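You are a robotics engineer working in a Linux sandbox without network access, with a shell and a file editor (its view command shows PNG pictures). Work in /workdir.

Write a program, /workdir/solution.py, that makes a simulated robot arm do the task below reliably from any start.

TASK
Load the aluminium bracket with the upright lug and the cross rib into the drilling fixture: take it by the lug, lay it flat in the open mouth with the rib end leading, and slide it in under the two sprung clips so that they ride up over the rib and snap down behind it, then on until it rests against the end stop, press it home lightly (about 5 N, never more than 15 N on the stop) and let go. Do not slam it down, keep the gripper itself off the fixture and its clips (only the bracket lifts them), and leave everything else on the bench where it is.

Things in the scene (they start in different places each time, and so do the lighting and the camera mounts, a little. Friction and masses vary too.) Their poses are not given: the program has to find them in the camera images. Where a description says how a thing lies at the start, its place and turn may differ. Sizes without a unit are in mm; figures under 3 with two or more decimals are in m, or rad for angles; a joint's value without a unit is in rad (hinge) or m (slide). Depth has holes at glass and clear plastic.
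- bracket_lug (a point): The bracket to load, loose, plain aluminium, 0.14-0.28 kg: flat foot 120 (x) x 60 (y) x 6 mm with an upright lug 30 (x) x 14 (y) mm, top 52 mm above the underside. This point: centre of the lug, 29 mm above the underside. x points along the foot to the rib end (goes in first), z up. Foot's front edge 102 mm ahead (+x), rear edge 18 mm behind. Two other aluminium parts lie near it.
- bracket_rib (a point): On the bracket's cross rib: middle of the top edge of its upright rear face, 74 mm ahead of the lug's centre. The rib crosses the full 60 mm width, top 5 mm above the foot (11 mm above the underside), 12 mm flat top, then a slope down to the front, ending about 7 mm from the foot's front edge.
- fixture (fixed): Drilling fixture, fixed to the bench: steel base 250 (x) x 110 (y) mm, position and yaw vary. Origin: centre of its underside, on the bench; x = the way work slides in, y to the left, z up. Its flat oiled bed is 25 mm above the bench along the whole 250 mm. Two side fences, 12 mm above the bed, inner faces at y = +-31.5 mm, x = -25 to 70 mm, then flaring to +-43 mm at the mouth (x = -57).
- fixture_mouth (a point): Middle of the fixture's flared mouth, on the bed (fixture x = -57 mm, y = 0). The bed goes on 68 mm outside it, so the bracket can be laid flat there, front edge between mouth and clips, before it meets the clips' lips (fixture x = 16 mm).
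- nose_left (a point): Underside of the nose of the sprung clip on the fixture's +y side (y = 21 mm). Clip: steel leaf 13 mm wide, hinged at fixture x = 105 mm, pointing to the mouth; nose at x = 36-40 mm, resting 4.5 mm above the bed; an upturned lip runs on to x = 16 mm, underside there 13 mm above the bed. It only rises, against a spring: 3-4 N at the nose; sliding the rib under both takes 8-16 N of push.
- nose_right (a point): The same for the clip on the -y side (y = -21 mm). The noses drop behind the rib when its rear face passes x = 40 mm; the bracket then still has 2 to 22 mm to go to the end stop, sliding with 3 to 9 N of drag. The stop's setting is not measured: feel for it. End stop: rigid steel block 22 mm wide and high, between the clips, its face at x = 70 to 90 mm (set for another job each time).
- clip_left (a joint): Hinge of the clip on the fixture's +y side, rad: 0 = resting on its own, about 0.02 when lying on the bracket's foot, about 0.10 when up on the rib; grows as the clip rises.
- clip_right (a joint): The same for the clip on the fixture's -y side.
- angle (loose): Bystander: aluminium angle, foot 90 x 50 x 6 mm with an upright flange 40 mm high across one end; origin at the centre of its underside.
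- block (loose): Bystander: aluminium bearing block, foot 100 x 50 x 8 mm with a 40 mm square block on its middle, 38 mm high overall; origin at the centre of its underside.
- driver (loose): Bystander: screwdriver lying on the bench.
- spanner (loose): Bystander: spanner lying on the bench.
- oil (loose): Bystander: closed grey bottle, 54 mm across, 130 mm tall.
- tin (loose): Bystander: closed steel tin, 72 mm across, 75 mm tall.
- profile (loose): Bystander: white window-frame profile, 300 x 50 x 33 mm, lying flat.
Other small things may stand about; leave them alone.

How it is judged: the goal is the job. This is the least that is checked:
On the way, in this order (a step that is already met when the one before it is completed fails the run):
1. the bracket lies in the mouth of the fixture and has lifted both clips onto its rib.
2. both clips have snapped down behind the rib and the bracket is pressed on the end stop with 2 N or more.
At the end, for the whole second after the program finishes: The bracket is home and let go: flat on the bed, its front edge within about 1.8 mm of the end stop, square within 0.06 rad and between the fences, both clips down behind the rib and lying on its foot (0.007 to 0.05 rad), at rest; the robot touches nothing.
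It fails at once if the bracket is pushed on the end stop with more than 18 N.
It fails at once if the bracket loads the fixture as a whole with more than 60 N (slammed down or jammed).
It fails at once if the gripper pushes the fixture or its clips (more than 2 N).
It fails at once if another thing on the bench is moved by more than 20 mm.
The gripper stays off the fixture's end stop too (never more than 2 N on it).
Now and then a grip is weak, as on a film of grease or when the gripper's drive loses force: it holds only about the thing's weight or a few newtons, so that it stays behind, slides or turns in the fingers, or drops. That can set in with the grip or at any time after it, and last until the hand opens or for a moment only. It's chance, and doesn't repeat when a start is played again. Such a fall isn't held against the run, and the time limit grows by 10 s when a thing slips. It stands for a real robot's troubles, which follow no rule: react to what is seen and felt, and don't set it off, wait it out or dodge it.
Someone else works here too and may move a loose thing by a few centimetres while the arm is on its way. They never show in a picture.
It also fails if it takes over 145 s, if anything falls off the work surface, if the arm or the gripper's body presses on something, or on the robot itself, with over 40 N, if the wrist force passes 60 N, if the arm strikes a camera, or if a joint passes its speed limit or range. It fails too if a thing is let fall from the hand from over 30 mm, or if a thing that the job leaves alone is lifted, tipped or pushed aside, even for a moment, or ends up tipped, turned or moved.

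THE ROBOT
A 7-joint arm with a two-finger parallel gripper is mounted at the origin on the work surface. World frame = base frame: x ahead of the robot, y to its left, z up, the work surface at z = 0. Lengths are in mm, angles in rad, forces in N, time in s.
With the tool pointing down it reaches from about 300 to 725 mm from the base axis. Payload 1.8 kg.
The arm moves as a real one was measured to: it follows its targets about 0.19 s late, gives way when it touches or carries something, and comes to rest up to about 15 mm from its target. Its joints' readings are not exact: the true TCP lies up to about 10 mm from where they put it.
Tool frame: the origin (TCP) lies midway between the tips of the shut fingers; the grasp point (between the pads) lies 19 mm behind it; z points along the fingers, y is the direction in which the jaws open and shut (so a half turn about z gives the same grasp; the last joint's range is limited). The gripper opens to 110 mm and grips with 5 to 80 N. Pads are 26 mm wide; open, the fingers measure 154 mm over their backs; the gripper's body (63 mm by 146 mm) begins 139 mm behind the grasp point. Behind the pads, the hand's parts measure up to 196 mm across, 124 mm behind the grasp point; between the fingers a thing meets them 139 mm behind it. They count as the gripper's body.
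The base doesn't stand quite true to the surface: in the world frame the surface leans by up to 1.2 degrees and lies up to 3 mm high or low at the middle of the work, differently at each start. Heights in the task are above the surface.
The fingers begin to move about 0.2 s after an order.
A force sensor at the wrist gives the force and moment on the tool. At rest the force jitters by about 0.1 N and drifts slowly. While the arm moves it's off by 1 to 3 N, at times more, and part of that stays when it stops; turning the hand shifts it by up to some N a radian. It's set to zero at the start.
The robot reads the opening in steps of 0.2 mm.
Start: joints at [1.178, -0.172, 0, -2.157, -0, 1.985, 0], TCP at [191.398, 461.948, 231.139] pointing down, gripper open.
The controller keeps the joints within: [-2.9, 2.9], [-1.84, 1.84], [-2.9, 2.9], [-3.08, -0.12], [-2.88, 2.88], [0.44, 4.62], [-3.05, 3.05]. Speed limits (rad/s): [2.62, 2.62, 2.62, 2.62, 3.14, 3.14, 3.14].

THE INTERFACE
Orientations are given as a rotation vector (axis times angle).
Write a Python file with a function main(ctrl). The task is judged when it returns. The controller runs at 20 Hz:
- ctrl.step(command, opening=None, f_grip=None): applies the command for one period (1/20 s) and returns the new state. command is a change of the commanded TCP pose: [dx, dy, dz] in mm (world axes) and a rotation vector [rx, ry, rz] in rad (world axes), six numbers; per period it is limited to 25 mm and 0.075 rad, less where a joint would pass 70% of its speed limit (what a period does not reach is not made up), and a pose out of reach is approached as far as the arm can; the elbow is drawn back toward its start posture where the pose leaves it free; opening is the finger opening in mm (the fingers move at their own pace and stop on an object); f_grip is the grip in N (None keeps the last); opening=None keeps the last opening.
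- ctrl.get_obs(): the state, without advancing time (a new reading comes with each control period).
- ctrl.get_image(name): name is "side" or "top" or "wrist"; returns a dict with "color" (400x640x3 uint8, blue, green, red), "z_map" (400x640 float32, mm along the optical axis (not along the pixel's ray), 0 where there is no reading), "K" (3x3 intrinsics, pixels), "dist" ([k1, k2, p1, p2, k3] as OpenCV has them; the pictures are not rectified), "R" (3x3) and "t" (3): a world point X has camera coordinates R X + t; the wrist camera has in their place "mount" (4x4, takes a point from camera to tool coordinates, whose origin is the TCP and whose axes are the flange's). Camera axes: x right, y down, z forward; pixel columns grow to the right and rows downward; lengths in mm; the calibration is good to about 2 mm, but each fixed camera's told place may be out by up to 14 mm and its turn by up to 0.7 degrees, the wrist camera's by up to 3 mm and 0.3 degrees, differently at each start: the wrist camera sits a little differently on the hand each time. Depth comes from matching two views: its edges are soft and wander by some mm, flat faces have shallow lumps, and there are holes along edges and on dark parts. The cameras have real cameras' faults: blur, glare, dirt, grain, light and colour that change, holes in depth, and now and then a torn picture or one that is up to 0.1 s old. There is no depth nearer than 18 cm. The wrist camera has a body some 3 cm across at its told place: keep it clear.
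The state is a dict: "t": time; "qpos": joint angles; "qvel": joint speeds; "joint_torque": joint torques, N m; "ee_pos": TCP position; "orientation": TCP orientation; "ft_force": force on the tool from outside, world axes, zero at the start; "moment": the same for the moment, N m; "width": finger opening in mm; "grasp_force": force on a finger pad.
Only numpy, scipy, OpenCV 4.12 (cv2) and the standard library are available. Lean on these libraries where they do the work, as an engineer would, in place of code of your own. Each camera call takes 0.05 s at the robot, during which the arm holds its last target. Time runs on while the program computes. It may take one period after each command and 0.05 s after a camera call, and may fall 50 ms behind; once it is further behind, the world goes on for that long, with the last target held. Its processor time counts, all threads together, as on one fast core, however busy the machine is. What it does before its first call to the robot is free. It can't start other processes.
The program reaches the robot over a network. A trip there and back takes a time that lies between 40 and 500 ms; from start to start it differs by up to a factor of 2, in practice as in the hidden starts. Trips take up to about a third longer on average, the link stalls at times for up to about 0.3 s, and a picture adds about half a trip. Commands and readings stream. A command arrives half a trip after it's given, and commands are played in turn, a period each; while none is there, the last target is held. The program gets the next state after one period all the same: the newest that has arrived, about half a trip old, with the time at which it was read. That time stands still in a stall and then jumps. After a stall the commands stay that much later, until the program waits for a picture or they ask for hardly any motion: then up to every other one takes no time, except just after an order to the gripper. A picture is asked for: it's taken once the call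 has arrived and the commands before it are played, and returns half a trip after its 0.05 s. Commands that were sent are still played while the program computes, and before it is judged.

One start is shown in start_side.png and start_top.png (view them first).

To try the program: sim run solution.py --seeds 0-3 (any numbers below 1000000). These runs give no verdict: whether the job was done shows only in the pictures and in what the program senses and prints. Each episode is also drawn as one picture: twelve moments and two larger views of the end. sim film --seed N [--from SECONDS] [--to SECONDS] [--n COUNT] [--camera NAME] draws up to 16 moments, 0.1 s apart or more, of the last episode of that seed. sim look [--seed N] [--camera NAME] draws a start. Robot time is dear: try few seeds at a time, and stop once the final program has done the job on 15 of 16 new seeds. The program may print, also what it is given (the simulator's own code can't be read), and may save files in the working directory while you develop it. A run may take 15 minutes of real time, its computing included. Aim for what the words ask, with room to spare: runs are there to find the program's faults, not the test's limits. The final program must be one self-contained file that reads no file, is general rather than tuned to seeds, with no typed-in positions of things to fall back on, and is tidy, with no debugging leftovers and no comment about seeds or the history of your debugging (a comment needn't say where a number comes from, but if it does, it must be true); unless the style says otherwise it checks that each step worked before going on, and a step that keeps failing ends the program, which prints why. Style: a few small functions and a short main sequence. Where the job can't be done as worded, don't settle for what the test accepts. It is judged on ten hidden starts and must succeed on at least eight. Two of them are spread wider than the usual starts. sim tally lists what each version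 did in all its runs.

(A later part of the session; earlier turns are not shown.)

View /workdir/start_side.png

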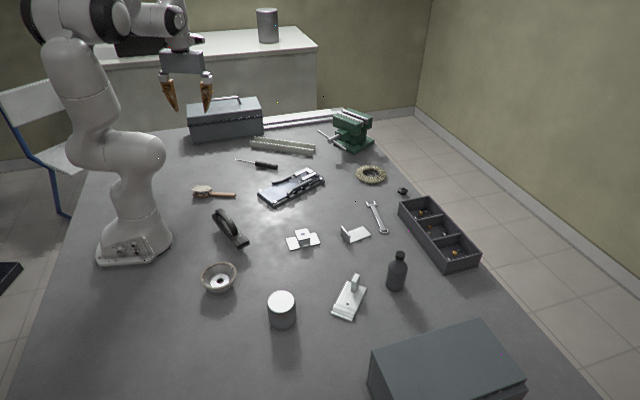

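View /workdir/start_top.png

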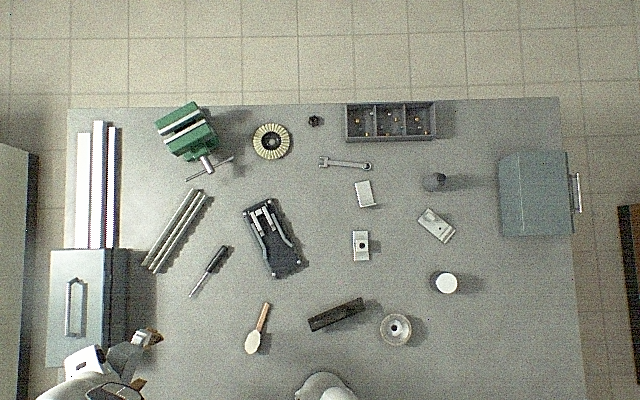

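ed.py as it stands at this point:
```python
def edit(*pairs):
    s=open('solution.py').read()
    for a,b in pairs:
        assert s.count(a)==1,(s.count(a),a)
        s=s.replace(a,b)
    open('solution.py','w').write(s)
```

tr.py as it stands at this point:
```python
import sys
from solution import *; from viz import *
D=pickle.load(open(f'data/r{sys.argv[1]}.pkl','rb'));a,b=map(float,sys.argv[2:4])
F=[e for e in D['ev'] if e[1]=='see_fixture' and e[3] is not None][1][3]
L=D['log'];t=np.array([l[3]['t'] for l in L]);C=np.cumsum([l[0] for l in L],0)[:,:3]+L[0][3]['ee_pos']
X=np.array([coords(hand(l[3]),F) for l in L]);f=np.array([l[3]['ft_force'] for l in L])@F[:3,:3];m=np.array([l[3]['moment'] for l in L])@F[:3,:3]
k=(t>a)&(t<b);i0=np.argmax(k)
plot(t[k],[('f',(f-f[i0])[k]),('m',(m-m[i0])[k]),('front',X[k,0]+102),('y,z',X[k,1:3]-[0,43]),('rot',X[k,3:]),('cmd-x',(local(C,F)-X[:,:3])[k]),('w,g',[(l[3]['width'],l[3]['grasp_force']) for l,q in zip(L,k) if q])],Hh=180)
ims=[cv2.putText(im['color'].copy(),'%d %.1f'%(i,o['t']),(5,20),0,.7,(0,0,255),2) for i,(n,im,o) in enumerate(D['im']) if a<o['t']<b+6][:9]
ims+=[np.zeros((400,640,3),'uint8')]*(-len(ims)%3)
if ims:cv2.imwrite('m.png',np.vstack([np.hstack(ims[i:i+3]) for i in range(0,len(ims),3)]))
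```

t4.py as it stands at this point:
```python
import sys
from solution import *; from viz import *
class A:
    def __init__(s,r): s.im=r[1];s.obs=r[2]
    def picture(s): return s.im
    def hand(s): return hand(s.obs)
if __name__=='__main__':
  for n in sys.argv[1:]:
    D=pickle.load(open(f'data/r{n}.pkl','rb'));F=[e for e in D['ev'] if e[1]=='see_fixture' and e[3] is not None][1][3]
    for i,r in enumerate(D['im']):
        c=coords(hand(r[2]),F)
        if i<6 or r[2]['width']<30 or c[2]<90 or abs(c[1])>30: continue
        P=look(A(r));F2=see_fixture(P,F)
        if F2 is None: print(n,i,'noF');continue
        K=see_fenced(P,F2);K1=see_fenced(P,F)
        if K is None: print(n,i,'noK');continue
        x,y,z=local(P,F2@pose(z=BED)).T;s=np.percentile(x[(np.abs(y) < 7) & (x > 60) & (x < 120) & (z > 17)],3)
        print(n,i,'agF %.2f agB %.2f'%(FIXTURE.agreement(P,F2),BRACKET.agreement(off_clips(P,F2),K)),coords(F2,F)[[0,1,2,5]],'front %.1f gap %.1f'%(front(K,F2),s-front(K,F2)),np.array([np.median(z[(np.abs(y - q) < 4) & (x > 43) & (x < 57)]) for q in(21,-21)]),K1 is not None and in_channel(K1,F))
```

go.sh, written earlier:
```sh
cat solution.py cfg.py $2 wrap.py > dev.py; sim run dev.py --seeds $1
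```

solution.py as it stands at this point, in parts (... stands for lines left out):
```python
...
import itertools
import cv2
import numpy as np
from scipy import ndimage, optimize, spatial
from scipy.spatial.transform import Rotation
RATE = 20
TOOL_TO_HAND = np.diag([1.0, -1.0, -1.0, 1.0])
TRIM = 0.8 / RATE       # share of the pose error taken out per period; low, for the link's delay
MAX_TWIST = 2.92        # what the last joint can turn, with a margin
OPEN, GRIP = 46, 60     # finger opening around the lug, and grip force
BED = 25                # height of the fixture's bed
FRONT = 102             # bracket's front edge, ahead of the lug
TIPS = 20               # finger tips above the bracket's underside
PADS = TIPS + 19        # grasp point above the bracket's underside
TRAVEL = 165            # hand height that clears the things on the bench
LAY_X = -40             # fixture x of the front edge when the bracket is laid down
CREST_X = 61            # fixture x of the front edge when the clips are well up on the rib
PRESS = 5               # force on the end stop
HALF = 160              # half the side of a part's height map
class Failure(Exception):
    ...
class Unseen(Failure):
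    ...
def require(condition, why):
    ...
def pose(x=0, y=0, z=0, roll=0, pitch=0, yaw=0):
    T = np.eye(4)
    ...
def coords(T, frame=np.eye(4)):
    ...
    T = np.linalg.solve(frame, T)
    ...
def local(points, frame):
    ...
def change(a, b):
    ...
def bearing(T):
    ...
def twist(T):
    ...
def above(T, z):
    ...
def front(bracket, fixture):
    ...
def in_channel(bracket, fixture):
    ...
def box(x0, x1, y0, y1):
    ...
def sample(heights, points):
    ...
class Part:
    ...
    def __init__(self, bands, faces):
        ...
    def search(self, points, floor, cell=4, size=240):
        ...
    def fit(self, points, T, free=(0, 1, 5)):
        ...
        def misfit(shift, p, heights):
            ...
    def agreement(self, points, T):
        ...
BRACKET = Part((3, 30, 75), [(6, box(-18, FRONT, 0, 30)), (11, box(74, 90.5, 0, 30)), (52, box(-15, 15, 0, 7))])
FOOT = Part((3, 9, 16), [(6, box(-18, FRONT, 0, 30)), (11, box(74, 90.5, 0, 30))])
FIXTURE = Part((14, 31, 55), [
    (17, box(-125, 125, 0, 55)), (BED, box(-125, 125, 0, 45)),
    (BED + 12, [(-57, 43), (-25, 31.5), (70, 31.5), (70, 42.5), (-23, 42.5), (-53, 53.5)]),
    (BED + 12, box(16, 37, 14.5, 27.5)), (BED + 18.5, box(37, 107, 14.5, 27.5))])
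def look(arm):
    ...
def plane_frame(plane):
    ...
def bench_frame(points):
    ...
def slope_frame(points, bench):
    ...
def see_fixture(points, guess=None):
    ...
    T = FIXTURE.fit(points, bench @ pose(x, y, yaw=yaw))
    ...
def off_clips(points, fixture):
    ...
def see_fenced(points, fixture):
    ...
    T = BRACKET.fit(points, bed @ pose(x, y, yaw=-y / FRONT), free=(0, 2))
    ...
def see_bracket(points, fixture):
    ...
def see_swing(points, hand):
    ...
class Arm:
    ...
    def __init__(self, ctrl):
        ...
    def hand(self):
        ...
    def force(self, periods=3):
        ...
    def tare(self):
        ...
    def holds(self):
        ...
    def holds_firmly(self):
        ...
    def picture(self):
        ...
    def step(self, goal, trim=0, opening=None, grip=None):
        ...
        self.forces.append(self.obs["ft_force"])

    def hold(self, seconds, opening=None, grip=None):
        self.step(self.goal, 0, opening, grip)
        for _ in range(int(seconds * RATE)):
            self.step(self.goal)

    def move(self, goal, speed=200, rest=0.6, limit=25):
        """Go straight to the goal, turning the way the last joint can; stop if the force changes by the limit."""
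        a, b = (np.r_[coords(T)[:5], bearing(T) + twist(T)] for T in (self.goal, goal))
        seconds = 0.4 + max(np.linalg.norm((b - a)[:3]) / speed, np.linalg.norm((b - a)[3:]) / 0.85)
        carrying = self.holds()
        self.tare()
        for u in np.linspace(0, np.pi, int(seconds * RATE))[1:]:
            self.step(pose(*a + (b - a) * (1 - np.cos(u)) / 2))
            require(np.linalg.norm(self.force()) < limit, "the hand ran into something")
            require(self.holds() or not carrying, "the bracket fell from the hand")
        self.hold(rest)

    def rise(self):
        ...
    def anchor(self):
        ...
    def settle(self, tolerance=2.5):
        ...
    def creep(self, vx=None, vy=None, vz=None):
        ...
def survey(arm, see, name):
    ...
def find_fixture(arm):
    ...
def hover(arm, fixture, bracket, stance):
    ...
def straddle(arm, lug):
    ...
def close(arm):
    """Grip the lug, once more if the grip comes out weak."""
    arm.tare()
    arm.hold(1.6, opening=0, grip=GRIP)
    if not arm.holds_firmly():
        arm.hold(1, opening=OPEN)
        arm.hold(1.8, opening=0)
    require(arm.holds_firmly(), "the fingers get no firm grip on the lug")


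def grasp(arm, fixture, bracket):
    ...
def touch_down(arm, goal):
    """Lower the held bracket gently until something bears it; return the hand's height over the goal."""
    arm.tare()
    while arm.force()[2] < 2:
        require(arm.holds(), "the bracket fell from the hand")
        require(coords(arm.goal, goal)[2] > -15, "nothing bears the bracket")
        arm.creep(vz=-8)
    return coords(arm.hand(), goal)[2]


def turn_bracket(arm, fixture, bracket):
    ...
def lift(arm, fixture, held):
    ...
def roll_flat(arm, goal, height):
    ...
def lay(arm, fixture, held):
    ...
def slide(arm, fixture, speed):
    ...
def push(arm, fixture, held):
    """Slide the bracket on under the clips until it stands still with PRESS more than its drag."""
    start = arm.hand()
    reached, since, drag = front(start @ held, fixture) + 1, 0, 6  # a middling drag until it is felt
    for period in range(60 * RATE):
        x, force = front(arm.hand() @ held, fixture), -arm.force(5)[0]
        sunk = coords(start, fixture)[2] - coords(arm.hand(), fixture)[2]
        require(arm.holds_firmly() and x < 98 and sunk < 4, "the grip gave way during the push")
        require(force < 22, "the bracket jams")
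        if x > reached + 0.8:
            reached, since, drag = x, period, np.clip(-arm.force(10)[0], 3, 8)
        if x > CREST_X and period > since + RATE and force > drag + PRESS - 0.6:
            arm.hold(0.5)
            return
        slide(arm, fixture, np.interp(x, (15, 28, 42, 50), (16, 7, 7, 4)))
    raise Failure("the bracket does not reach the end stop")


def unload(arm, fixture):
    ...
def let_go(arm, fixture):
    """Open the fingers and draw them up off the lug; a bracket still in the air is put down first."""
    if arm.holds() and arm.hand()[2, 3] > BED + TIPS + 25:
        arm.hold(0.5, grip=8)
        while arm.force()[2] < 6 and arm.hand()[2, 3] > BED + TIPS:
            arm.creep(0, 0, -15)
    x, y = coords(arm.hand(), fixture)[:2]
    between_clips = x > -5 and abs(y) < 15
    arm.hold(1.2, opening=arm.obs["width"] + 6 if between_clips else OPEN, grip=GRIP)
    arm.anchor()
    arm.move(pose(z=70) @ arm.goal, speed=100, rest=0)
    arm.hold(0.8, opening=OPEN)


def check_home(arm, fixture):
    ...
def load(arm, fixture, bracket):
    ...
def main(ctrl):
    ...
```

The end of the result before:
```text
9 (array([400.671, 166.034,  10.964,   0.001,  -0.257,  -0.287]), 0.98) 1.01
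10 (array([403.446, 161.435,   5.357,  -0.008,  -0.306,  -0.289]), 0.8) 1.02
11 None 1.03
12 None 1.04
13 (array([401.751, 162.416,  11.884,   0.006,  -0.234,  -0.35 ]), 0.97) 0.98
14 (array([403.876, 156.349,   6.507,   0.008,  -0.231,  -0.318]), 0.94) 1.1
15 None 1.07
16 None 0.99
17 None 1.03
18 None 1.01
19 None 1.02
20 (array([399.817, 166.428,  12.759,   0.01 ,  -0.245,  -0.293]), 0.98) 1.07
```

```bash
cd /workdir; python3 - <<'E'
from ed import edit
edit(
('''    def move(self, goal''','''    def open(self, width=OPEN):
        for _ in range(3 * RATE):
            if abs(self.obs["width"] - width) < 2:
                return
            self.step(self.goal, opening=width)
        raise Failure("the fingers do not open")

    def move(self, goal'''),
("        arm.hold(1, opening=OPEN)\n","        arm.open()\n"),
('''arm.hold(1.2, opening=arm.obs["width"] + 6 if between_clips else OPEN, grip=GRIP)''','''arm.open(min(arm.obs["width"] + 6, OPEN) if between_clips else OPEN)'''),
("    arm.hold(0.8, opening=OPEN)\n","    arm.hold(0.6)\n    arm.open()\n"),
('''            arm.hold(0.5)
            return''','''            arm.hold(0.8)
            print(f"Stopped at x = {x:.0f} mm, pushing {-arm.force(5)[0]:.1f} N against {drag:.1f} N of drag.")
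            return'''),
)
E
rm data/r*; sh go.sh 20-23
```

```text
seed 20: ran (82.1 s, 4.23 s of it while the program computed)
  peaks (forces smoothed over 0.04 s; joint_speed as a share of its limit): {'wrist_N': 10.81, 'joint_speed': 0.24}; upsets: ['bracket was moved 26 mm at 10.9 s']
  printed:
      ag F 0.92 [4.0] see_fixture [602.846 138.109  -0.263  -0.025  -0.017   0.026]
      ag B 0.9 [5.2] see_bracket [ 468.652 -356.489    9.231   -0.005   -0.03    -0.723]
      ag F 0.94 [8.9] see_fixture [598.465 144.005   3.805  -0.022  -0.023   0.027]
      ag B 0.97 [14.1] see_bracket [ 451.988 -334.695    7.813   -0.008   -0.027   -0.718]
      ag B 1.0 [16.6] see_bracket [ 452.043 -336.296    8.007   -0.01    -0.027   -0.712]
      ag foot 0.82 [25.4] grasp [ -1.475  -0.001 -19.048   0.      0.005  -0.   ]
      ag foot 0.98 [31.6] see_swing -0.03
    At 44 s: nothing bears the bracket.
      ag B 0.0   ag B 0.98 [46.1] see_bracket [457.34  140.974  26.31   -0.017  -0.023   0.01 ]
      ag B 0.0   ag B 0.98 [48.9] see_bracket [457.306 139.903  26.334  -0.017  -0.023   0.024]
      ag foot 0.83 [55.7] grasp [ -0.535   0.264 -19.695   0.      0.003   0.011]
    Stopped at x = 77 mm, pushing 10.0 N against 4.7 N of drag.
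    [74.3] push None
    [76.9] unload None
      ag F 0.52 [80.5] see_fixture [598.177 144.475   4.267  -0.019  -0.022   0.044]
      ag B 0.99 The bracket is home.
    data/r21898.pkl
seed 21: ran (83.87 s, 2.52 s of it while the program computed)
  peaks (forces smoothed over 0.04 s; joint_speed as a share of its limit): {'wrist_N': 8.94, 'joint_speed': 0.46}
  printed:
      ag F 0.93 [3.8] see_fixture [599.481 164.383   3.209  -0.027   0.001  -0.289]
      ag B 0.94 [4.8] see_bracket [552.767 -29.92    8.483   0.025  -0.006   3.091]
      ag F 0.94 [8.4] see_fixture [594.426 172.784   7.239  -0.022  -0.004  -0.292]
      ag B 0.99 [11.8] see_bracket [550.369 -27.166   9.444   0.026  -0.005   3.084]
    [24.1] touch_down 0.77
    [26.6] turn_bracket [557.908 -49.579   9.972   0.025   0.009   2.535]
      ag B 0.99 [32.2] see_bracket [556.081 -50.235   9.087   0.018   0.009   2.498]
      ag foot 0.82 [41.1] grasp [ -0.773  -0.86  -19.584   0.     -0.002  -0.001]
      ag foot 0.98 [48.2] see_swing -0.02
    [57.3] touch_down 0.05
    [57.3] lay [593.549 173.109   8.484  -0.022  -0.004  -0.292]
    Stopped at x = 82 mm, pushing 8.7 N against 3.5 N of drag.
    [76.7] push None
    [79.2] unload None
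      ag F 0.52 [82.3] see_fixture [593.772 173.343   7.362  -0.02   -0.003  -0.292]
      ag B 0.98 The bracket is home.
    data/r07944.pkl
seed 22: ran (88.73 s, 2.41 s of it while the program computed)
  peaks (forces smoothed over 0.04 s; joint_speed as a share of its limit): {'wrist_N': 9.94, 'joint_speed': 0.37}
  printed:
      ag F 0.93 [4.0] see_fixture [611.961  94.791  -1.856  -0.021  -0.      0.14 ]
      ag B 0.96 [5.2] see_bracket [ 567.8   -297.155    6.035    0.017    0.011    2.784]
      ag F 0.94 [8.7] see_fixture [608.698 103.382   1.274  -0.018  -0.006   0.143]
      ag B 0.99 [12.9] see_bracket [ 568.4   -293.467    4.249    0.023    0.006    2.789]
    [28.3] touch_down 0.29
    [30.9] turn_bracket [ 603.51  -267.027    3.553    0.023   -0.007   -2.945]
      ag B 0.99 [36.9] see_bracket [ 603.2   -264.373    3.572    0.016   -0.004   -3.044]
      ag foot 0.81 [43.9] grasp [ -0.693   0.011 -21.75    0.      0.001   0.001]
      ag foot 0.97 [52.0] see_swing 0.01
    [62.1] touch_down -0.63
    [62.1] lay [607.721 102.956   2.255  -0.018  -0.006   0.143]
    Stopped at x = 81 mm, pushing 9.6 N against 3.7 N of drag.
    [80.9] push None
    [83.6] unload None
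      ag F 0.53 [87.1] see_fixture [608.245 103.48    1.528  -0.016  -0.006   0.151]
      ag B 0.97 The bracket is home.
    data/r21583.pkl
seed 23: ran (63.36 s, 2.48 s of it while the program computed)
  peaks (forces smoothed over 0.04 s; joint_speed as a share of its limit): {'wrist_N': 10.03, 'joint_speed': 0.29}; upsets: ['bracket was moved 27 mm at 9.6 s']
  printed:
      ag F 0.94 [3.8] see_fixture [518.388 137.152   4.261  -0.021  -0.02   -0.282]
      ag B 0.96 [4.7] see_bracket [ 647.959 -140.237   13.079    0.028   -0.004   -2.513]
      ag F 0.94 [8.0] see_fixture [515.708 142.757   7.968  -0.015  -0.023  -0.279]
      ag B 0.97 [13.6] see_bracket [ 670.224 -111.42    12.941    0.027    0.001   -2.462]
      ag B 0.98 [15.8] see_bracket [ 670.824 -111.63    13.367    0.029   -0.      -2.469]
      ag foot 0.83 [21.2] grasp [  0.344  -1.378 -21.187   0.      0.01    0.001]
      ag foot 0.98 [27.5] see_swing 0.02
    [37.0] touch_down -0.1
    [37.0] lay [513.592 143.887   8.984  -0.015  -0.023  -0.279]
    Stopped at x = 83 mm, pushing 8.9 N against 3.9 N of drag.
    [56.2] push None
    [58.8] unload None
      ag F 0.53 [61.9] see_fixture [514.583 143.979   8.101  -0.011  -0.022  -0.278]
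      ag B 0.99 The bracket is home.
    data/r56410.pkl
seed 20 drawn, picture: /workdir/pics/film_22_20.png
seed 21 drawn, picture: /workdir/pics/film_22_21.png
seed 22 drawn, picture: /workdir/pics/film_22_22.png
seed 23 drawn, picture: /workdir/pics/film_22_23.png
4 run
```

```bash
cd /workdir; python3 tr.py 21898 32 47; python3 t4.py 21898 07944 21583 56410
```

View /workdir/p.png

```text
21898 10 noK
21898 11 noK
21898 13 agF 0.52 agB 0.99 [-0.264  0.466  0.479  0.017] front 77.7 gap 0.7 [19.72  19.379] True
07944 11 agF 0.52 agB 0.98 [-0.787  0.344  0.134  0.   ] front 82.8 gap -0.1 [19.51  19.689] True
21583 11 agF 0.53 agB 0.97 [-0.433  0.157  0.259  0.008] front 80.1 gap -0.7 [19.672 19.814] True
56410 10 agF 0.53 agB 0.99 [-1.416  0.861  0.18   0.001] front 81.5 gap 1.2 [19.608 19.486] True
```

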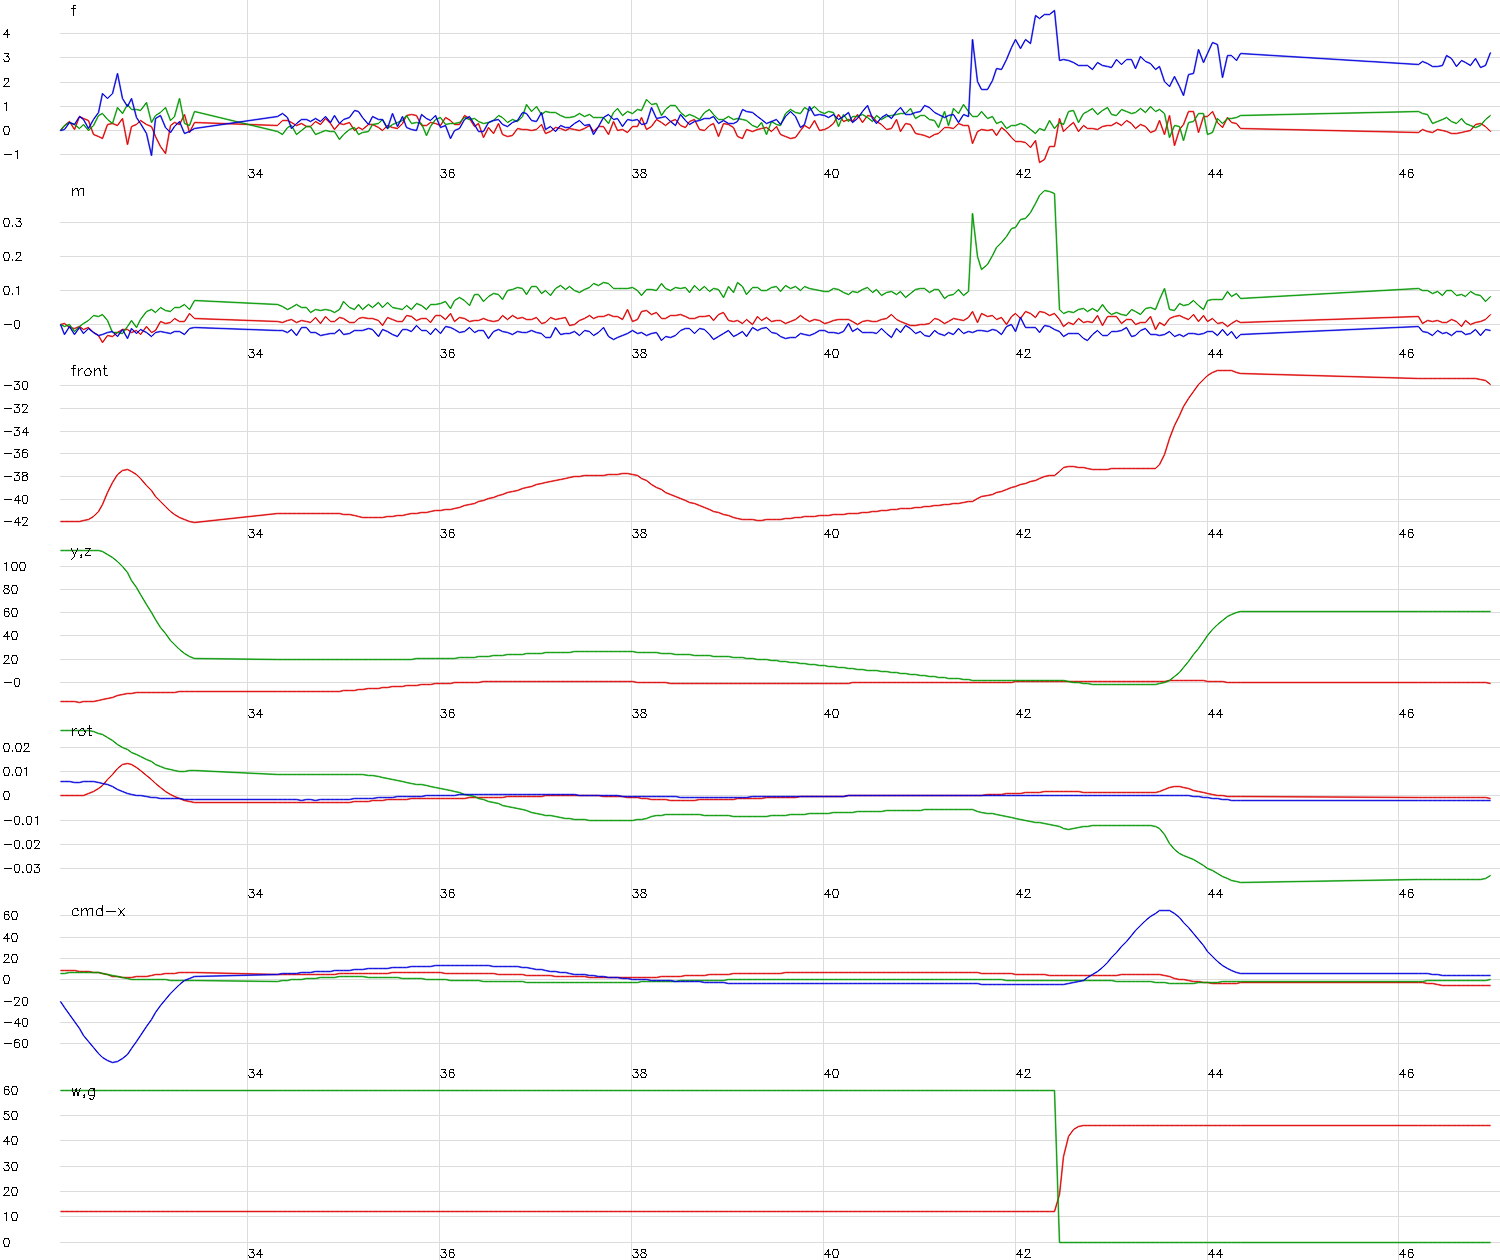

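```bash
cd /workdir; python3 - <<'E'
from ed import edit
edit(("coords(arm.goal, goal)[2] > -15","coords(arm.hand(), goal)[2] > -8"))
E
sed -n '/^# -* the job/,$p' solution.py; wc -l solution.py; sim run solution.py --seeds 100-107
```

```text
# ---------------------------------------------------------------- the job

def survey(arm, see, name):
    """Look over the bench from high up, view by view, until the part is seen."""
    views = [pose(yaw=angle) @ pose(reach, 0, 330) for angle, reach in
             ((-0.15, 460), (-0.55, 520), (-0.45, 340), (0.3, 340), (0.45, 520), (0, 580))]
    for view in views:
        arm.rise()
        arm.move(view, speed=300)
        found = see(look(arm))
        if found is not None:
            return found
    raise Unseen(f"no upright {name} is to be seen")


def find_fixture(arm):
    """The fixture's pose from close by, and the bracket's rough pose if it is in sight."""
    rough = survey(arm, see_fixture, "fixture")
    bracket = see_bracket(look(arm), rough)
    arm.move(above(rough @ pose(-35), TRAVEL))
    fixture = see_fixture(look(arm))
    require(fixture is not None, "the fixture is not recognised from close by")
    return fixture, bracket


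def hover(arm, fixture, bracket, stance):
    """Go to a stance over the bracket, following it if it is moved; return its pose as seen from there."""
    for _ in range(4):
        view = bracket @ stance
        if np.linalg.norm(change(arm.goal, view)[:2]) > 60:
            arm.rise()
            arm.move(above(view, TRAVEL), speed=250, rest=0)
        arm.move(view, speed=120)
        expected, bracket = bracket, see_bracket(look(arm), fixture)
        require(bracket is not None, "the bracket is not where it was seen")
        require(abs(twist(bracket @ stance)) < MAX_TWIST + 0.05, "the wrist cannot turn that far")
        if np.linalg.norm(coords(bracket, expected)[:2]) < 12:
            arm.anchor()
            return bracket
    raise Failure("the bracket keeps moving")


def straddle(arm, lug):
    """Lower the open fingers on either side of the lug."""
    arm.move(lug @ pose(z=70), rest=0)
    arm.move(lug @ pose(z=TIPS), speed=50, rest=0.8, limit=8)
    arm.settle()


def close(arm):
    """Grip the lug, once more if the grip comes out weak."""
    arm.tare()
    arm.hold(1.6, opening=0, grip=GRIP)
    if not arm.holds_firmly():
        arm.open()
        arm.hold(1.8, opening=0)
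    require(arm.holds_firmly(), "the fingers get no firm grip on the lug")


def grasp(arm, fixture, bracket):
    """Take the lug, with the rib end towards the camera; return the bracket's pose in the hand."""
    bracket = hover(arm, fixture, bracket, pose(z=85))
    straddle(arm, bracket)
    points = off_clips(look(arm), fixture)
    require(FOOT.agreement(points, bracket) > 0.5, "the bracket has been moved")
    close(arm)
    if not in_channel(bracket, fixture):
        bracket = FOOT.fit(off_clips(look(arm), fixture), bracket)
    x, y, z, _, pitch, yaw = coords(bracket, arm.hand())
    return pose(x, y, z, 0, pitch, yaw)  # the pads take out the roll


def touch_down(arm, goal):
    """Lower the held bracket gently until something bears it; return the hand's height over the goal."""
    arm.tare()
    while arm.force()[2] < 2:
        require(arm.holds(), "the bracket fell from the hand")
        require(coords(arm.hand(), goal)[2] > -8, "nothing bears the bracket")
        arm.creep(vz=-8)
    return coords(arm.hand(), goal)[2]


def turn_bracket(arm, fixture, bracket):
    """The wrist cannot face a bracket that points at the base: take it the other way round and turn it."""
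    backwards = pose(yaw=np.pi)
    bracket = hover(arm, fixture, bracket, pose(110, 0, TRAVEL) @ backwards)
    points = look(arm)
    p = local(points, bracket)
    others = spatial.KDTree(p[(p[:, 2] > 4) & (p[:, 2] < 135) & (sample(BRACKET.around, p) == 0), :2])
    foot = np.mgrid[-18:FRONT + 1:10, -30:31:10, 0:1].reshape(3, -1).T
    places = [pose(42 + x, y, yaw=-0.55 * np.sign(twist(bracket))) @ pose(-42)
              for x, y in itertools.product((0, -15, 15, -30, 30), repeat=2)]
    clearest = max(places, key=lambda T: min(35, *others.query(local(foot, np.linalg.inv(T))[:, :2])[0]))
    goal = bracket @ clearest @ backwards @ pose(z=TIPS)
    arm.move(bracket @ backwards @ pose(z=TRAVEL), rest=0)
    straddle(arm, bracket @ backwards)
    close(arm)
    arm.move(arm.goal @ pose(z=15), rest=0)
    arm.move(goal @ pose(z=15), rest=1)
    touch_down(arm, goal)
    let_go(arm, fixture)
    return bracket @ clearest


def lift(arm, fixture, held):
    """Try the grip with a short lift; put the bracket back if it does not follow."""
    start = arm.goal
    arm.move(start @ pose(z=20), speed=60, rest=0.4)
    if FOOT.agreement(look(arm), arm.hand() @ held) < 0.5 or not arm.holds_firmly():
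        arm.move(start, speed=20, limit=10)
        raise Failure("the bracket slipped as it was lifted")


def roll_flat(arm, goal, height):
    """The bracket stands on its front edge: ease the grip and lower the lug about that edge."""
    radius = np.hypot(FRONT, PADS)
    heights = np.linspace(min(PADS + height, radius - 2), PADS + 2, 3 * RATE)
    reaches = np.sqrt(radius ** 2 - heights ** 2)
    edge = coords(arm.goal, goal)[0] + reaches[0]
    arm.hold(0.5, grip=8)
    for reach, z in zip(reaches, heights):
        arm.step(goal @ pose(max(edge - reach + 5, 5), 0, z - PADS))
    arm.hold(1)


def lay(arm, fixture, held):
    """Carry the bracket over and lay it flat in the mouth; return the fixture's pose as seen from there."""
    laid = pose(LAY_X - FRONT, 0, BED) @ np.linalg.inv(held)
    arm.rise()
    arm.move(above(fixture @ laid, TRAVEL), speed=250, rest=0.3)
    swing = see_swing(look(arm), arm.hand())
    edge = pose(z=PADS) @ pose(pitch=swing if swing > 0.06 else 0) @ pose(FRONT, 0, -PADS)
    poised = laid @ pose(FRONT - edge[0, 3], 0, 24 - edge[2, 3])
    arm.move(fixture @ poised, speed=120, limit=10)
    points = look(arm)
    beside = sample(BRACKET.around, local(points, arm.hand() @ held)) == 0
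    fixture = FIXTURE.fit(points[beside], fixture, free=(0, 1, 2))
    arm.step(fixture @ poised)
    arm.settle()
    height = touch_down(arm, fixture @ laid)
    if height > 4.5:
        roll_flat(arm, fixture @ laid, height)
        raise Failure("the bracket did not come down flat")
    return fixture


def slide(arm, fixture, speed):
    """One period of sliding: bear lightly on the bed, and let the fences lead once between them."""
    _, side, down = arm.force()
    guided = front(arm.hand(), fixture) > -22
    arm.creep(speed, np.clip(0.6 * side, -3, 3) if guided else None, np.clip(0.4 * (down - 3), -3, 3))


def push(arm, fixture, held):
    """Slide the bracket on under the clips until it stands still with PRESS more than its drag."""
    start = arm.hand()
    reached, since, drag = front(start @ held, fixture) + 1, 0, 6  # a middling drag until it is felt
    for period in range(60 * RATE):
        x, force = front(arm.hand() @ held, fixture), -arm.force(5)[0]
        sunk = coords(start, fixture)[2] - coords(arm.hand(), fixture)[2]
        require(arm.holds_firmly() and x < 98 and sunk < 4, "the grip gave way during the push")
        require(force < 22, "the bracket jams")
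        if x > reached + 0.8:
            reached, since, drag = x, period, np.clip(-arm.force(10)[0], 3, 8)
        if x > CREST_X and period > since + RATE and force > drag + PRESS - 0.6:
            arm.hold(0.8)
            print(f"Stopped at x = {x:.0f} mm, pushing {-arm.force(5)[0]:.1f} N against {drag:.1f} N of drag.")
            return
        slide(arm, fixture, np.interp(x, (15, 28, 42, 50), (16, 7, 7, 4)))
    raise Failure("the bracket does not reach the end stop")


def unload(arm, fixture):
    """Take the push out of the arm, which would otherwise spring forward as the fingers open."""
    for _ in range(8 * RATE):
        force = -arm.force(5)[0]
        if force < 1.5:
            break
        slide(arm, fixture, -min(1.6 * force, 15))


def let_go(arm, fixture):
    """Open the fingers and draw them up off the lug; a bracket still in the air is put down first."""
    if arm.holds() and arm.hand()[2, 3] > BED + TIPS + 25:
        arm.hold(0.5, grip=8)
        while arm.force()[2] < 6 and arm.hand()[2, 3] > BED + TIPS:
            arm.creep(0, 0, -15)
    x, y = coords(arm.hand(), fixture)[:2]
    between_clips = x > -5 and abs(y) < 15
    arm.open(min(arm.obs["width"] + 6, OPEN) if between_clips else OPEN)
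    arm.anchor()
    arm.move(pose(z=70) @ arm.goal, speed=100, rest=0)
    arm.hold(0.6)
    arm.open()


def check_home(arm, fixture):
    """See that the bracket lies flat against the stop, with both clips down."""
    points = look(arm)
    fixture = see_fixture(points, fixture)
    require(fixture is not None, "the loaded fixture is not recognised")
    bracket = see_fenced(points, fixture)
    require(bracket is not None, "the bracket does not lie flat between the fences")
    x, y, z = local(points, fixture @ pose(z=BED)).T
    stop = x[(np.abs(y) < 7) & (x > 60) & (x < 120) & (z > 17)]
    require(len(stop) and np.percentile(stop, 3) - front(bracket, fixture) < 3.5,
            "the bracket is short of the end stop")
    for side in (21, -21):
        leaf = z[(np.abs(y - side) < 4) & (x > 43) & (x < 57)]
        require(len(leaf) and np.median(leaf) < 21.7, "a clip is not down behind the rib")


def load(arm, fixture, bracket):
    """One try at the job, from wherever the bracket lies; ends with the lug still in the fingers."""
    arm.hold(0, opening=OPEN)
    if abs(twist(bracket)) > MAX_TWIST:
        bracket = turn_bracket(arm, fixture, bracket)
    held = grasp(arm, fixture, bracket)
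    if not in_channel(arm.hand() @ held, fixture):
        lift(arm, fixture, held)
        fixture = lay(arm, fixture, held)
    try:
        push(arm, fixture, held)
    finally:
        unload(arm, fixture)


def main(ctrl):
    cv2.setNumThreads(1)
    arm = Arm(ctrl)
    fixture = bracket = None
    for _ in range(6):
        try:
            if fixture is None:
                fixture, bracket = find_fixture(arm)
            else:
                bracket = see_bracket(look(arm), fixture)
            if bracket is None:
                bracket = survey(arm, lambda points: see_bracket(points, fixture), "bracket")
            try:
                load(arm, fixture, bracket)
            finally:
                let_go(arm, fixture)
            check_home(arm, fixture)
            print("The bracket is home.")
            return
        except Failure as why:
            print(f"At {arm.obs['t']:.0f} s: {why}.")
            if isinstance(why, Unseen):
                break
    print("Giving up: the bracket is not loaded.")
613 solution.py
seed 100: ran (71.03 s, 2.67 s of it while the program computed)
  peaks (forces smoothed over 0.04 s; joint_speed as a share of its limit): {'wrist_N': 9.28, 'joint_speed': 0.31}
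  printed:
    Stopped at x = 90 mm, pushing 8.8 N against 3.5 N of drag.
    The bracket is home.
seed 101: ran (57.73 s, 2.16 s of it while the program computed)
  peaks (forces smoothed over 0.04 s; joint_speed as a share of its limit): {'wrist_N': 8.83, 'joint_speed': 0.24}
  printed:
    Stopped at x = 76 mm, pushing 8.6 N against 3.6 N of drag.
    The bracket is home.
seed 102: ran (68.7 s, 2.48 s of it while the program computed)
  peaks (forces smoothed over 0.04 s; joint_speed as a share of its limit): {'wrist_N': 9.08, 'joint_speed': 0.34}; upsets: ['bracket was moved 26 mm at 6.7 s']
  printed:
    Stopped at x = 84 mm, pushing 8.4 N against 3.2 N of drag.
    The bracket is home.
seed 103: ran (65.98 s, 1.93 s of it while the program computed)
  peaks (forces smoothed over 0.04 s; joint_speed as a share of its limit): {'wrist_N': 9.51, 'joint_speed': 0.25}; upsets: ['bracket was moved 18 mm at 11.0 s']
  printed:
    Stopped at x = 88 mm, pushing 8.6 N against 3.5 N of drag.
    The bracket is home.
seed 104: ran (67.34 s, 1.82 s of it while the program computed)
  peaks (forces smoothed over 0.04 s; joint_speed as a share of its limit): {'wrist_N': 9.25, 'joint_speed': 0.24}
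  printed:
    Stopped at x = 77 mm, pushing 8.4 N against 3.1 N of drag.
    The bracket is home.
seed 105: ran (65.38 s, 2.58 s of it while the program computed)
  peaks (forces smoothed over 0.04 s; joint_speed as a share of its limit): {'wrist_N': 9.77, 'joint_speed': 0.23}; upsets: ['bracket was moved 29 mm at 10.1 s']
  printed:
    Stopped at x = 78 mm, pushing 9.6 N against 4.2 N of drag.
    The bracket is home.
seed 106: ran (63.51 s, 2.11 s of it while the program computed)
  peaks (forces smoothed over 0.04 s; joint_speed as a share of its limit): {'wrist_N': 9.84, 'joint_speed': 0.39}
  printed:
    Stopped at x = 90 mm, pushing 8.9 N against 3.6 N of drag.
    The bracket is home.
seed 107: ran (67.69 s, 2.06 s of it while the program computed)
  peaks (forces smoothed over 0.04 s; joint_speed as a share of its limit): {'wrist_N': 9.69, 'joint_speed': 0.29}
  printed:
    Stopped at x = 76 mm, pushing 9.1 N against 4.1 N of drag.
    The bracket is home.
seed 100 drawn, picture: /workdir/pics/film_30_100.png
seed 101 drawn, picture: /workdir/pics/film_30_101.png
seed 102 drawn, picture: /workdir/pics/film_30_102.png
seed 103 drawn, picture: /workdir/pics/film_30_103.png
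seed 104 drawn, picture: /workdir/pics/film_30_104.png
seed 105 drawn, picture: /workdir/pics/film_30_105.png
seed 106 drawn, picture: /workdir/pics/film_30_106.png
seed 107 drawn, picture: /workdir/pics/film_30_107.png
8 run
```

```bash
cd /workdir; sim run solution.py --seeds 108-115; sim tally; python3 -c "
import cv2,glob,numpy as np
ims=[]
for s in range(100,116):
    im=cv2.imread(sorted(glob.glob(f'pics/film_*_{s}.png'))[-1])[675:,:600][30:330,220:430]
    ims.append(cv2.putText(cv2.resize(im,None,fx=1.5,fy=1.5,interpolation=cv2.INTER_CUBIC),str(s),(5,22),0,.7,(0,0,255),2))
ims+=[ims[0]*0]*2
cv2.imwrite('m.png',np.vstack([np.hstack(ims[i:i+6]) for i in (0,6,12)]))"
```

View /workdir/m.png

```text
seed 108: ran (64.09 s, 2.52 s of it while the program computed)
  peaks (forces smoothed over 0.04 s; joint_speed as a share of its limit): {'wrist_N': 8.82, 'joint_speed': 0.24}; upsets: ['bracket was moved 27 mm at 9.9 s']
  printed:
    Stopped at x = 74 mm, pushing 8.8 N against 3.5 N of drag.
    The bracket is home.
seed 109: ran (62.45 s, 2.13 s of it while the program computed)
  peaks (forces smoothed over 0.04 s; joint_speed as a share of its limit): {'wrist_N': 8.82, 'joint_speed': 0.24}
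  printed:
    Stopped at x = 83 mm, pushing 8.3 N against 3.1 N of drag.
    The bracket is home.
seed 110: ran (60.51 s, 2.15 s of it while the program computed)
  peaks (forces smoothed over 0.04 s; joint_speed as a share of its limit): {'wrist_N': 8.89, 'joint_speed': 0.29}
  printed:
    Stopped at x = 74 mm, pushing 9.0 N against 3.5 N of drag.
    The bracket is home.
seed 111: ran (62.09 s, 2.09 s of it while the program computed)
  peaks (forces smoothed over 0.04 s; joint_speed as a share of its limit): {'wrist_N': 8.89, 'joint_speed': 0.24}
  printed:
    Stopped at x = 86 mm, pushing 8.6 N against 3.5 N of drag.
    The bracket is home.
seed 112: ran (63.76 s, 2.62 s of it while the program computed)
  peaks (forces smoothed over 0.04 s; joint_speed as a share of its limit): {'wrist_N': 9.03, 'joint_speed': 0.5}
  printed:
    Stopped at x = 72 mm, pushing 8.8 N against 3.3 N of drag.
    The bracket is home.
seed 113: ran (62.8 s, 2.08 s of it while the program computed)
  peaks (forces smoothed over 0.04 s; joint_speed as a share of its limit): {'wrist_N': 9.39, 'joint_speed': 0.24}
  printed:
    Stopped at x = 79 mm, pushing 8.7 N against 3.5 N of drag.
    The bracket is home.
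seed 114: ran (64.35 s, 2.2 s of it while the program computed)
  peaks (forces smoothed over 0.04 s; joint_speed as a share of its limit): {'wrist_N': 8.9, 'joint_speed': 0.26}
  printed:
    Stopped at x = 83 mm, pushing 8.6 N against 3.4 N of drag.
    The bracket is home.
seed 115: ran (60.16 s, 2.09 s of it while the program computed)
  peaks (forces smoothed over 0.04 s; joint_speed as a share of its limit): {'wrist_N': 10.04, 'joint_speed': 0.26}
  printed:
    Stopped at x = 69 mm, pushing 10.0 N against 4.5 N of drag.
    The bracket is home.
seed 108 drawn, picture: /workdir/pics/film_38_108.png
seed 109 drawn, picture: /workdir/pics/film_38_109.png
seed 110 drawn, picture: /workdir/pics/film_38_110.png
seed 111 drawn, picture: /workdir/pics/film_38_111.png
seed 112 drawn, picture: /workdir/pics/film_38_112.png
seed 113 drawn, picture: /workdir/pics/film_38_113.png
seed 114 drawn, picture: /workdir/pics/film_38_114.png
seed 115 drawn, picture: /workdir/pics/film_38_115.png
8 run
versions 1-3: 6 runs
version 4, dev.py: 2 runs, on seeds 2-3; peak wrist force 10 N, highest fall 0 mm, largest shift of a thing to be left alone 0 mm
version 5, dev.py: 1 runs, on seeds 4; peak wrist force 10 N, highest fall 0 mm, largest shift of a thing to be left alone 0 mm
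version 6, dev.py: 1 runs, on seeds 5; peak wrist force 3 N, highest fall 0 mm, largest shift of a thing to be left alone 60 mm
version 7, dev.py: 1 runs, on seeds 6; peak wrist force 4 N, highest fall 47 mm, largest shift of a thing to be left alone 0 mm
version 8, dev.py: 1 runs, on seeds 4; peak wrist force 10 N, highest fall 0 mm, largest shift of a thing to be left alone 0 mm
version 9, dev.py: 1 runs, on seeds 5; peak wrist force 9 N, highest fall 0 mm, largest shift of a thing to be left alone 0 mm
version 10, dev.py: 1 runs, on seeds 7; peak wrist force 11 N, highest fall 2 mm, largest shift of a thing to be left alone 0 mm
version 11, dev.py: 1 runs, on seeds 2; peak wrist force 14 N, highest fall 0 mm, largest shift of a thing to be left alone 0 mm
version 12, dev.py: 2 runs, on seeds 8-9; peak wrist force 9 N, highest fall 80 mm, largest shift of a thing to be left alone 8 mm
version 13, dev.py: 1 runs, on seeds 10; peak wrist force 10 N, highest fall 36 mm, largest shift of a thing to be left alone 0 mm
version 14, dev.py: 4 runs, on seeds 20-23; peak wrist force 11 N, highest fall 0 mm, largest shift of a thing to be left alone 0 mm
version 15, solution.py as it stands: 16 runs, on seeds 100-115; peak wrist force 10 N, highest fall 0 mm, largest shift of a thing to be left alone 0 mm
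```

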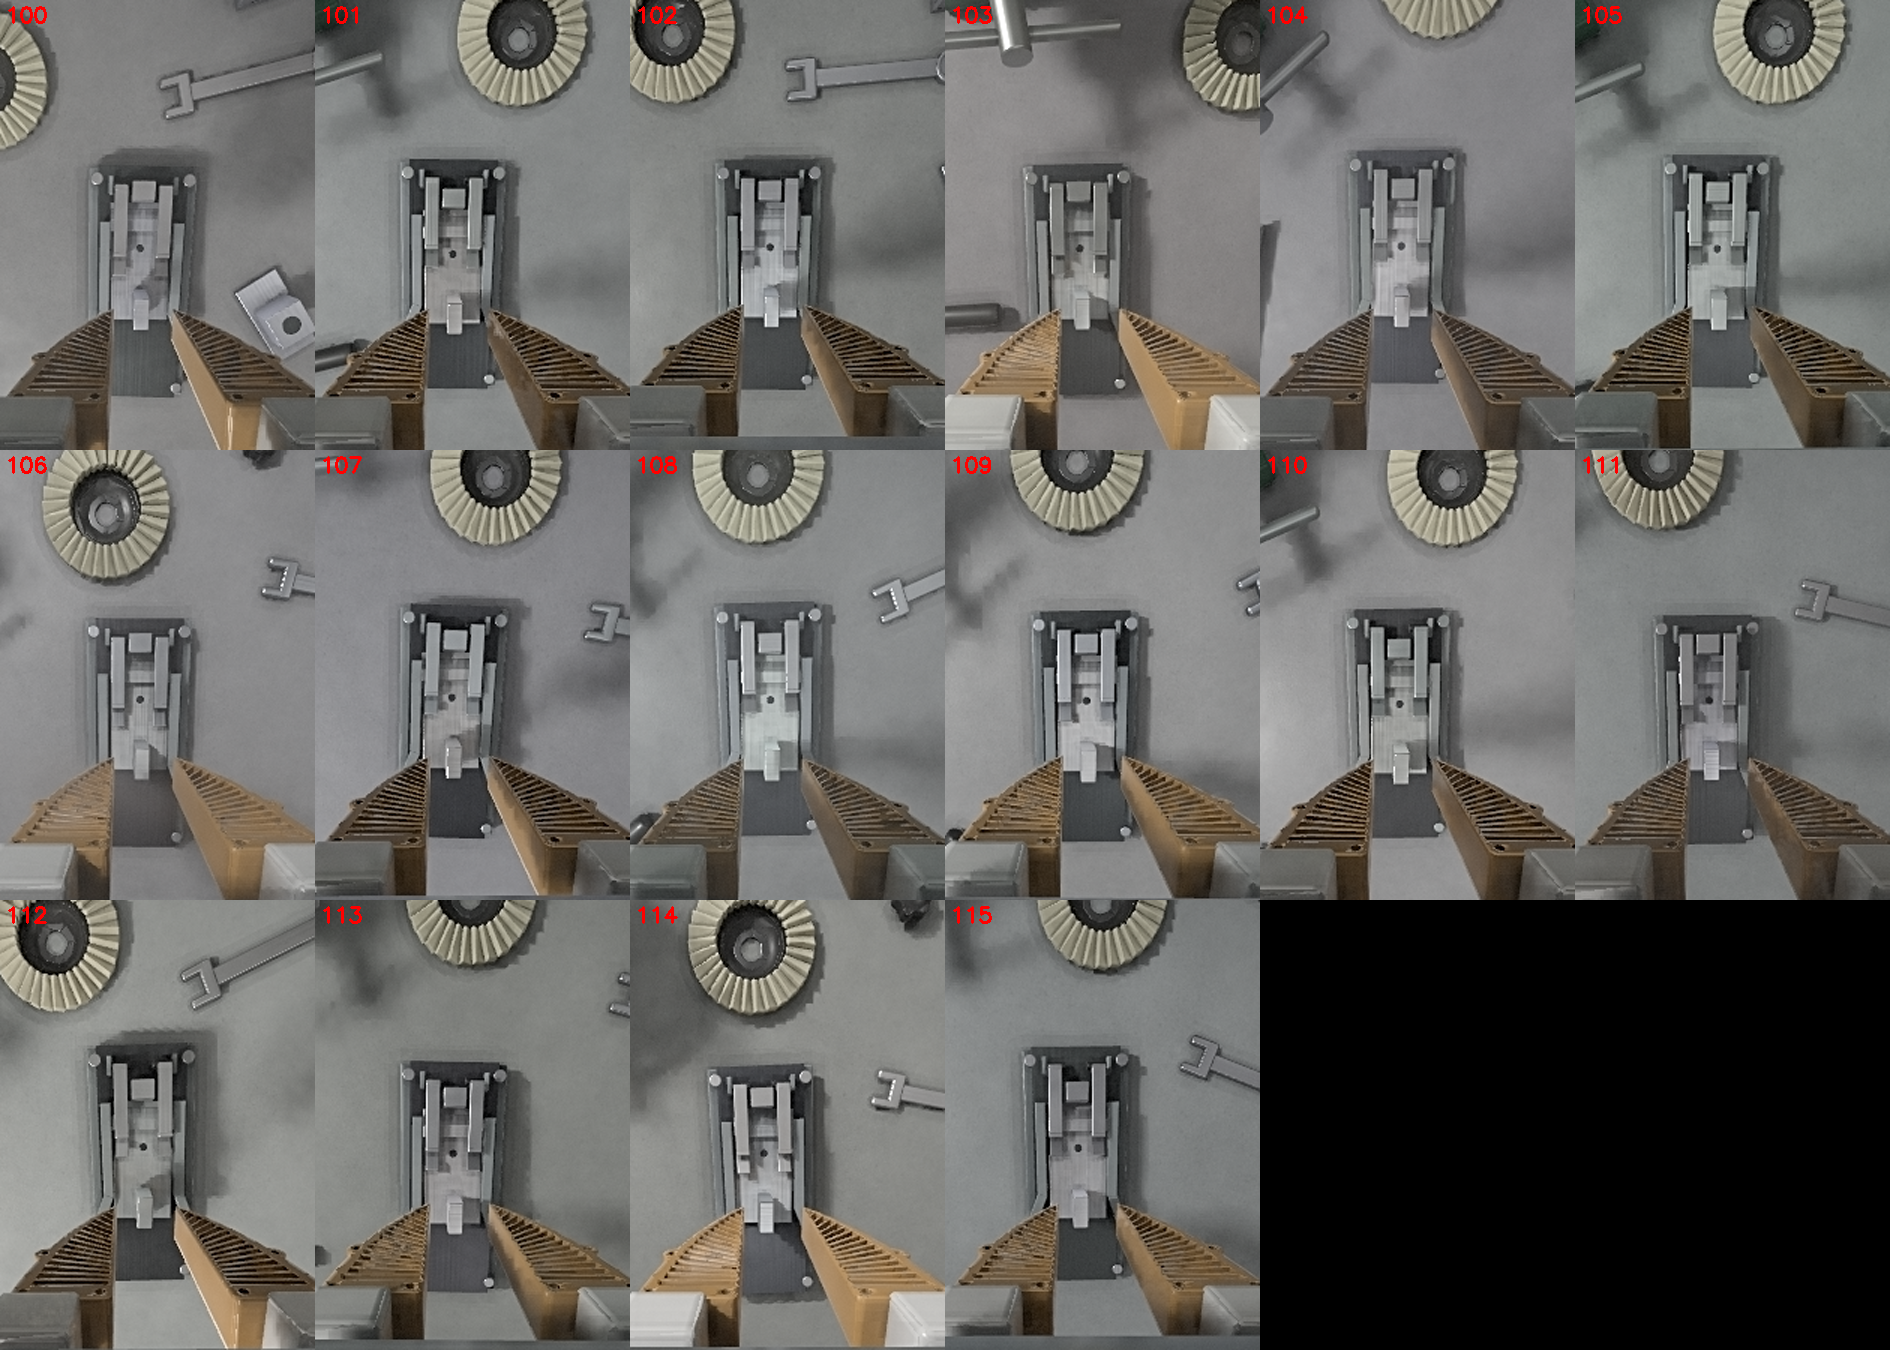

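```bash
cd /workdir; rm -rf data __pycache__ base.py cfg.py dev.py ed.py ex1.py go.sh i.py inj.py p2.py t[1-6].py tr.py v.py viz.py wrap.py m.png p.png; ls
```

```text
pics
solution.py
start_side.png
start_top.png
```

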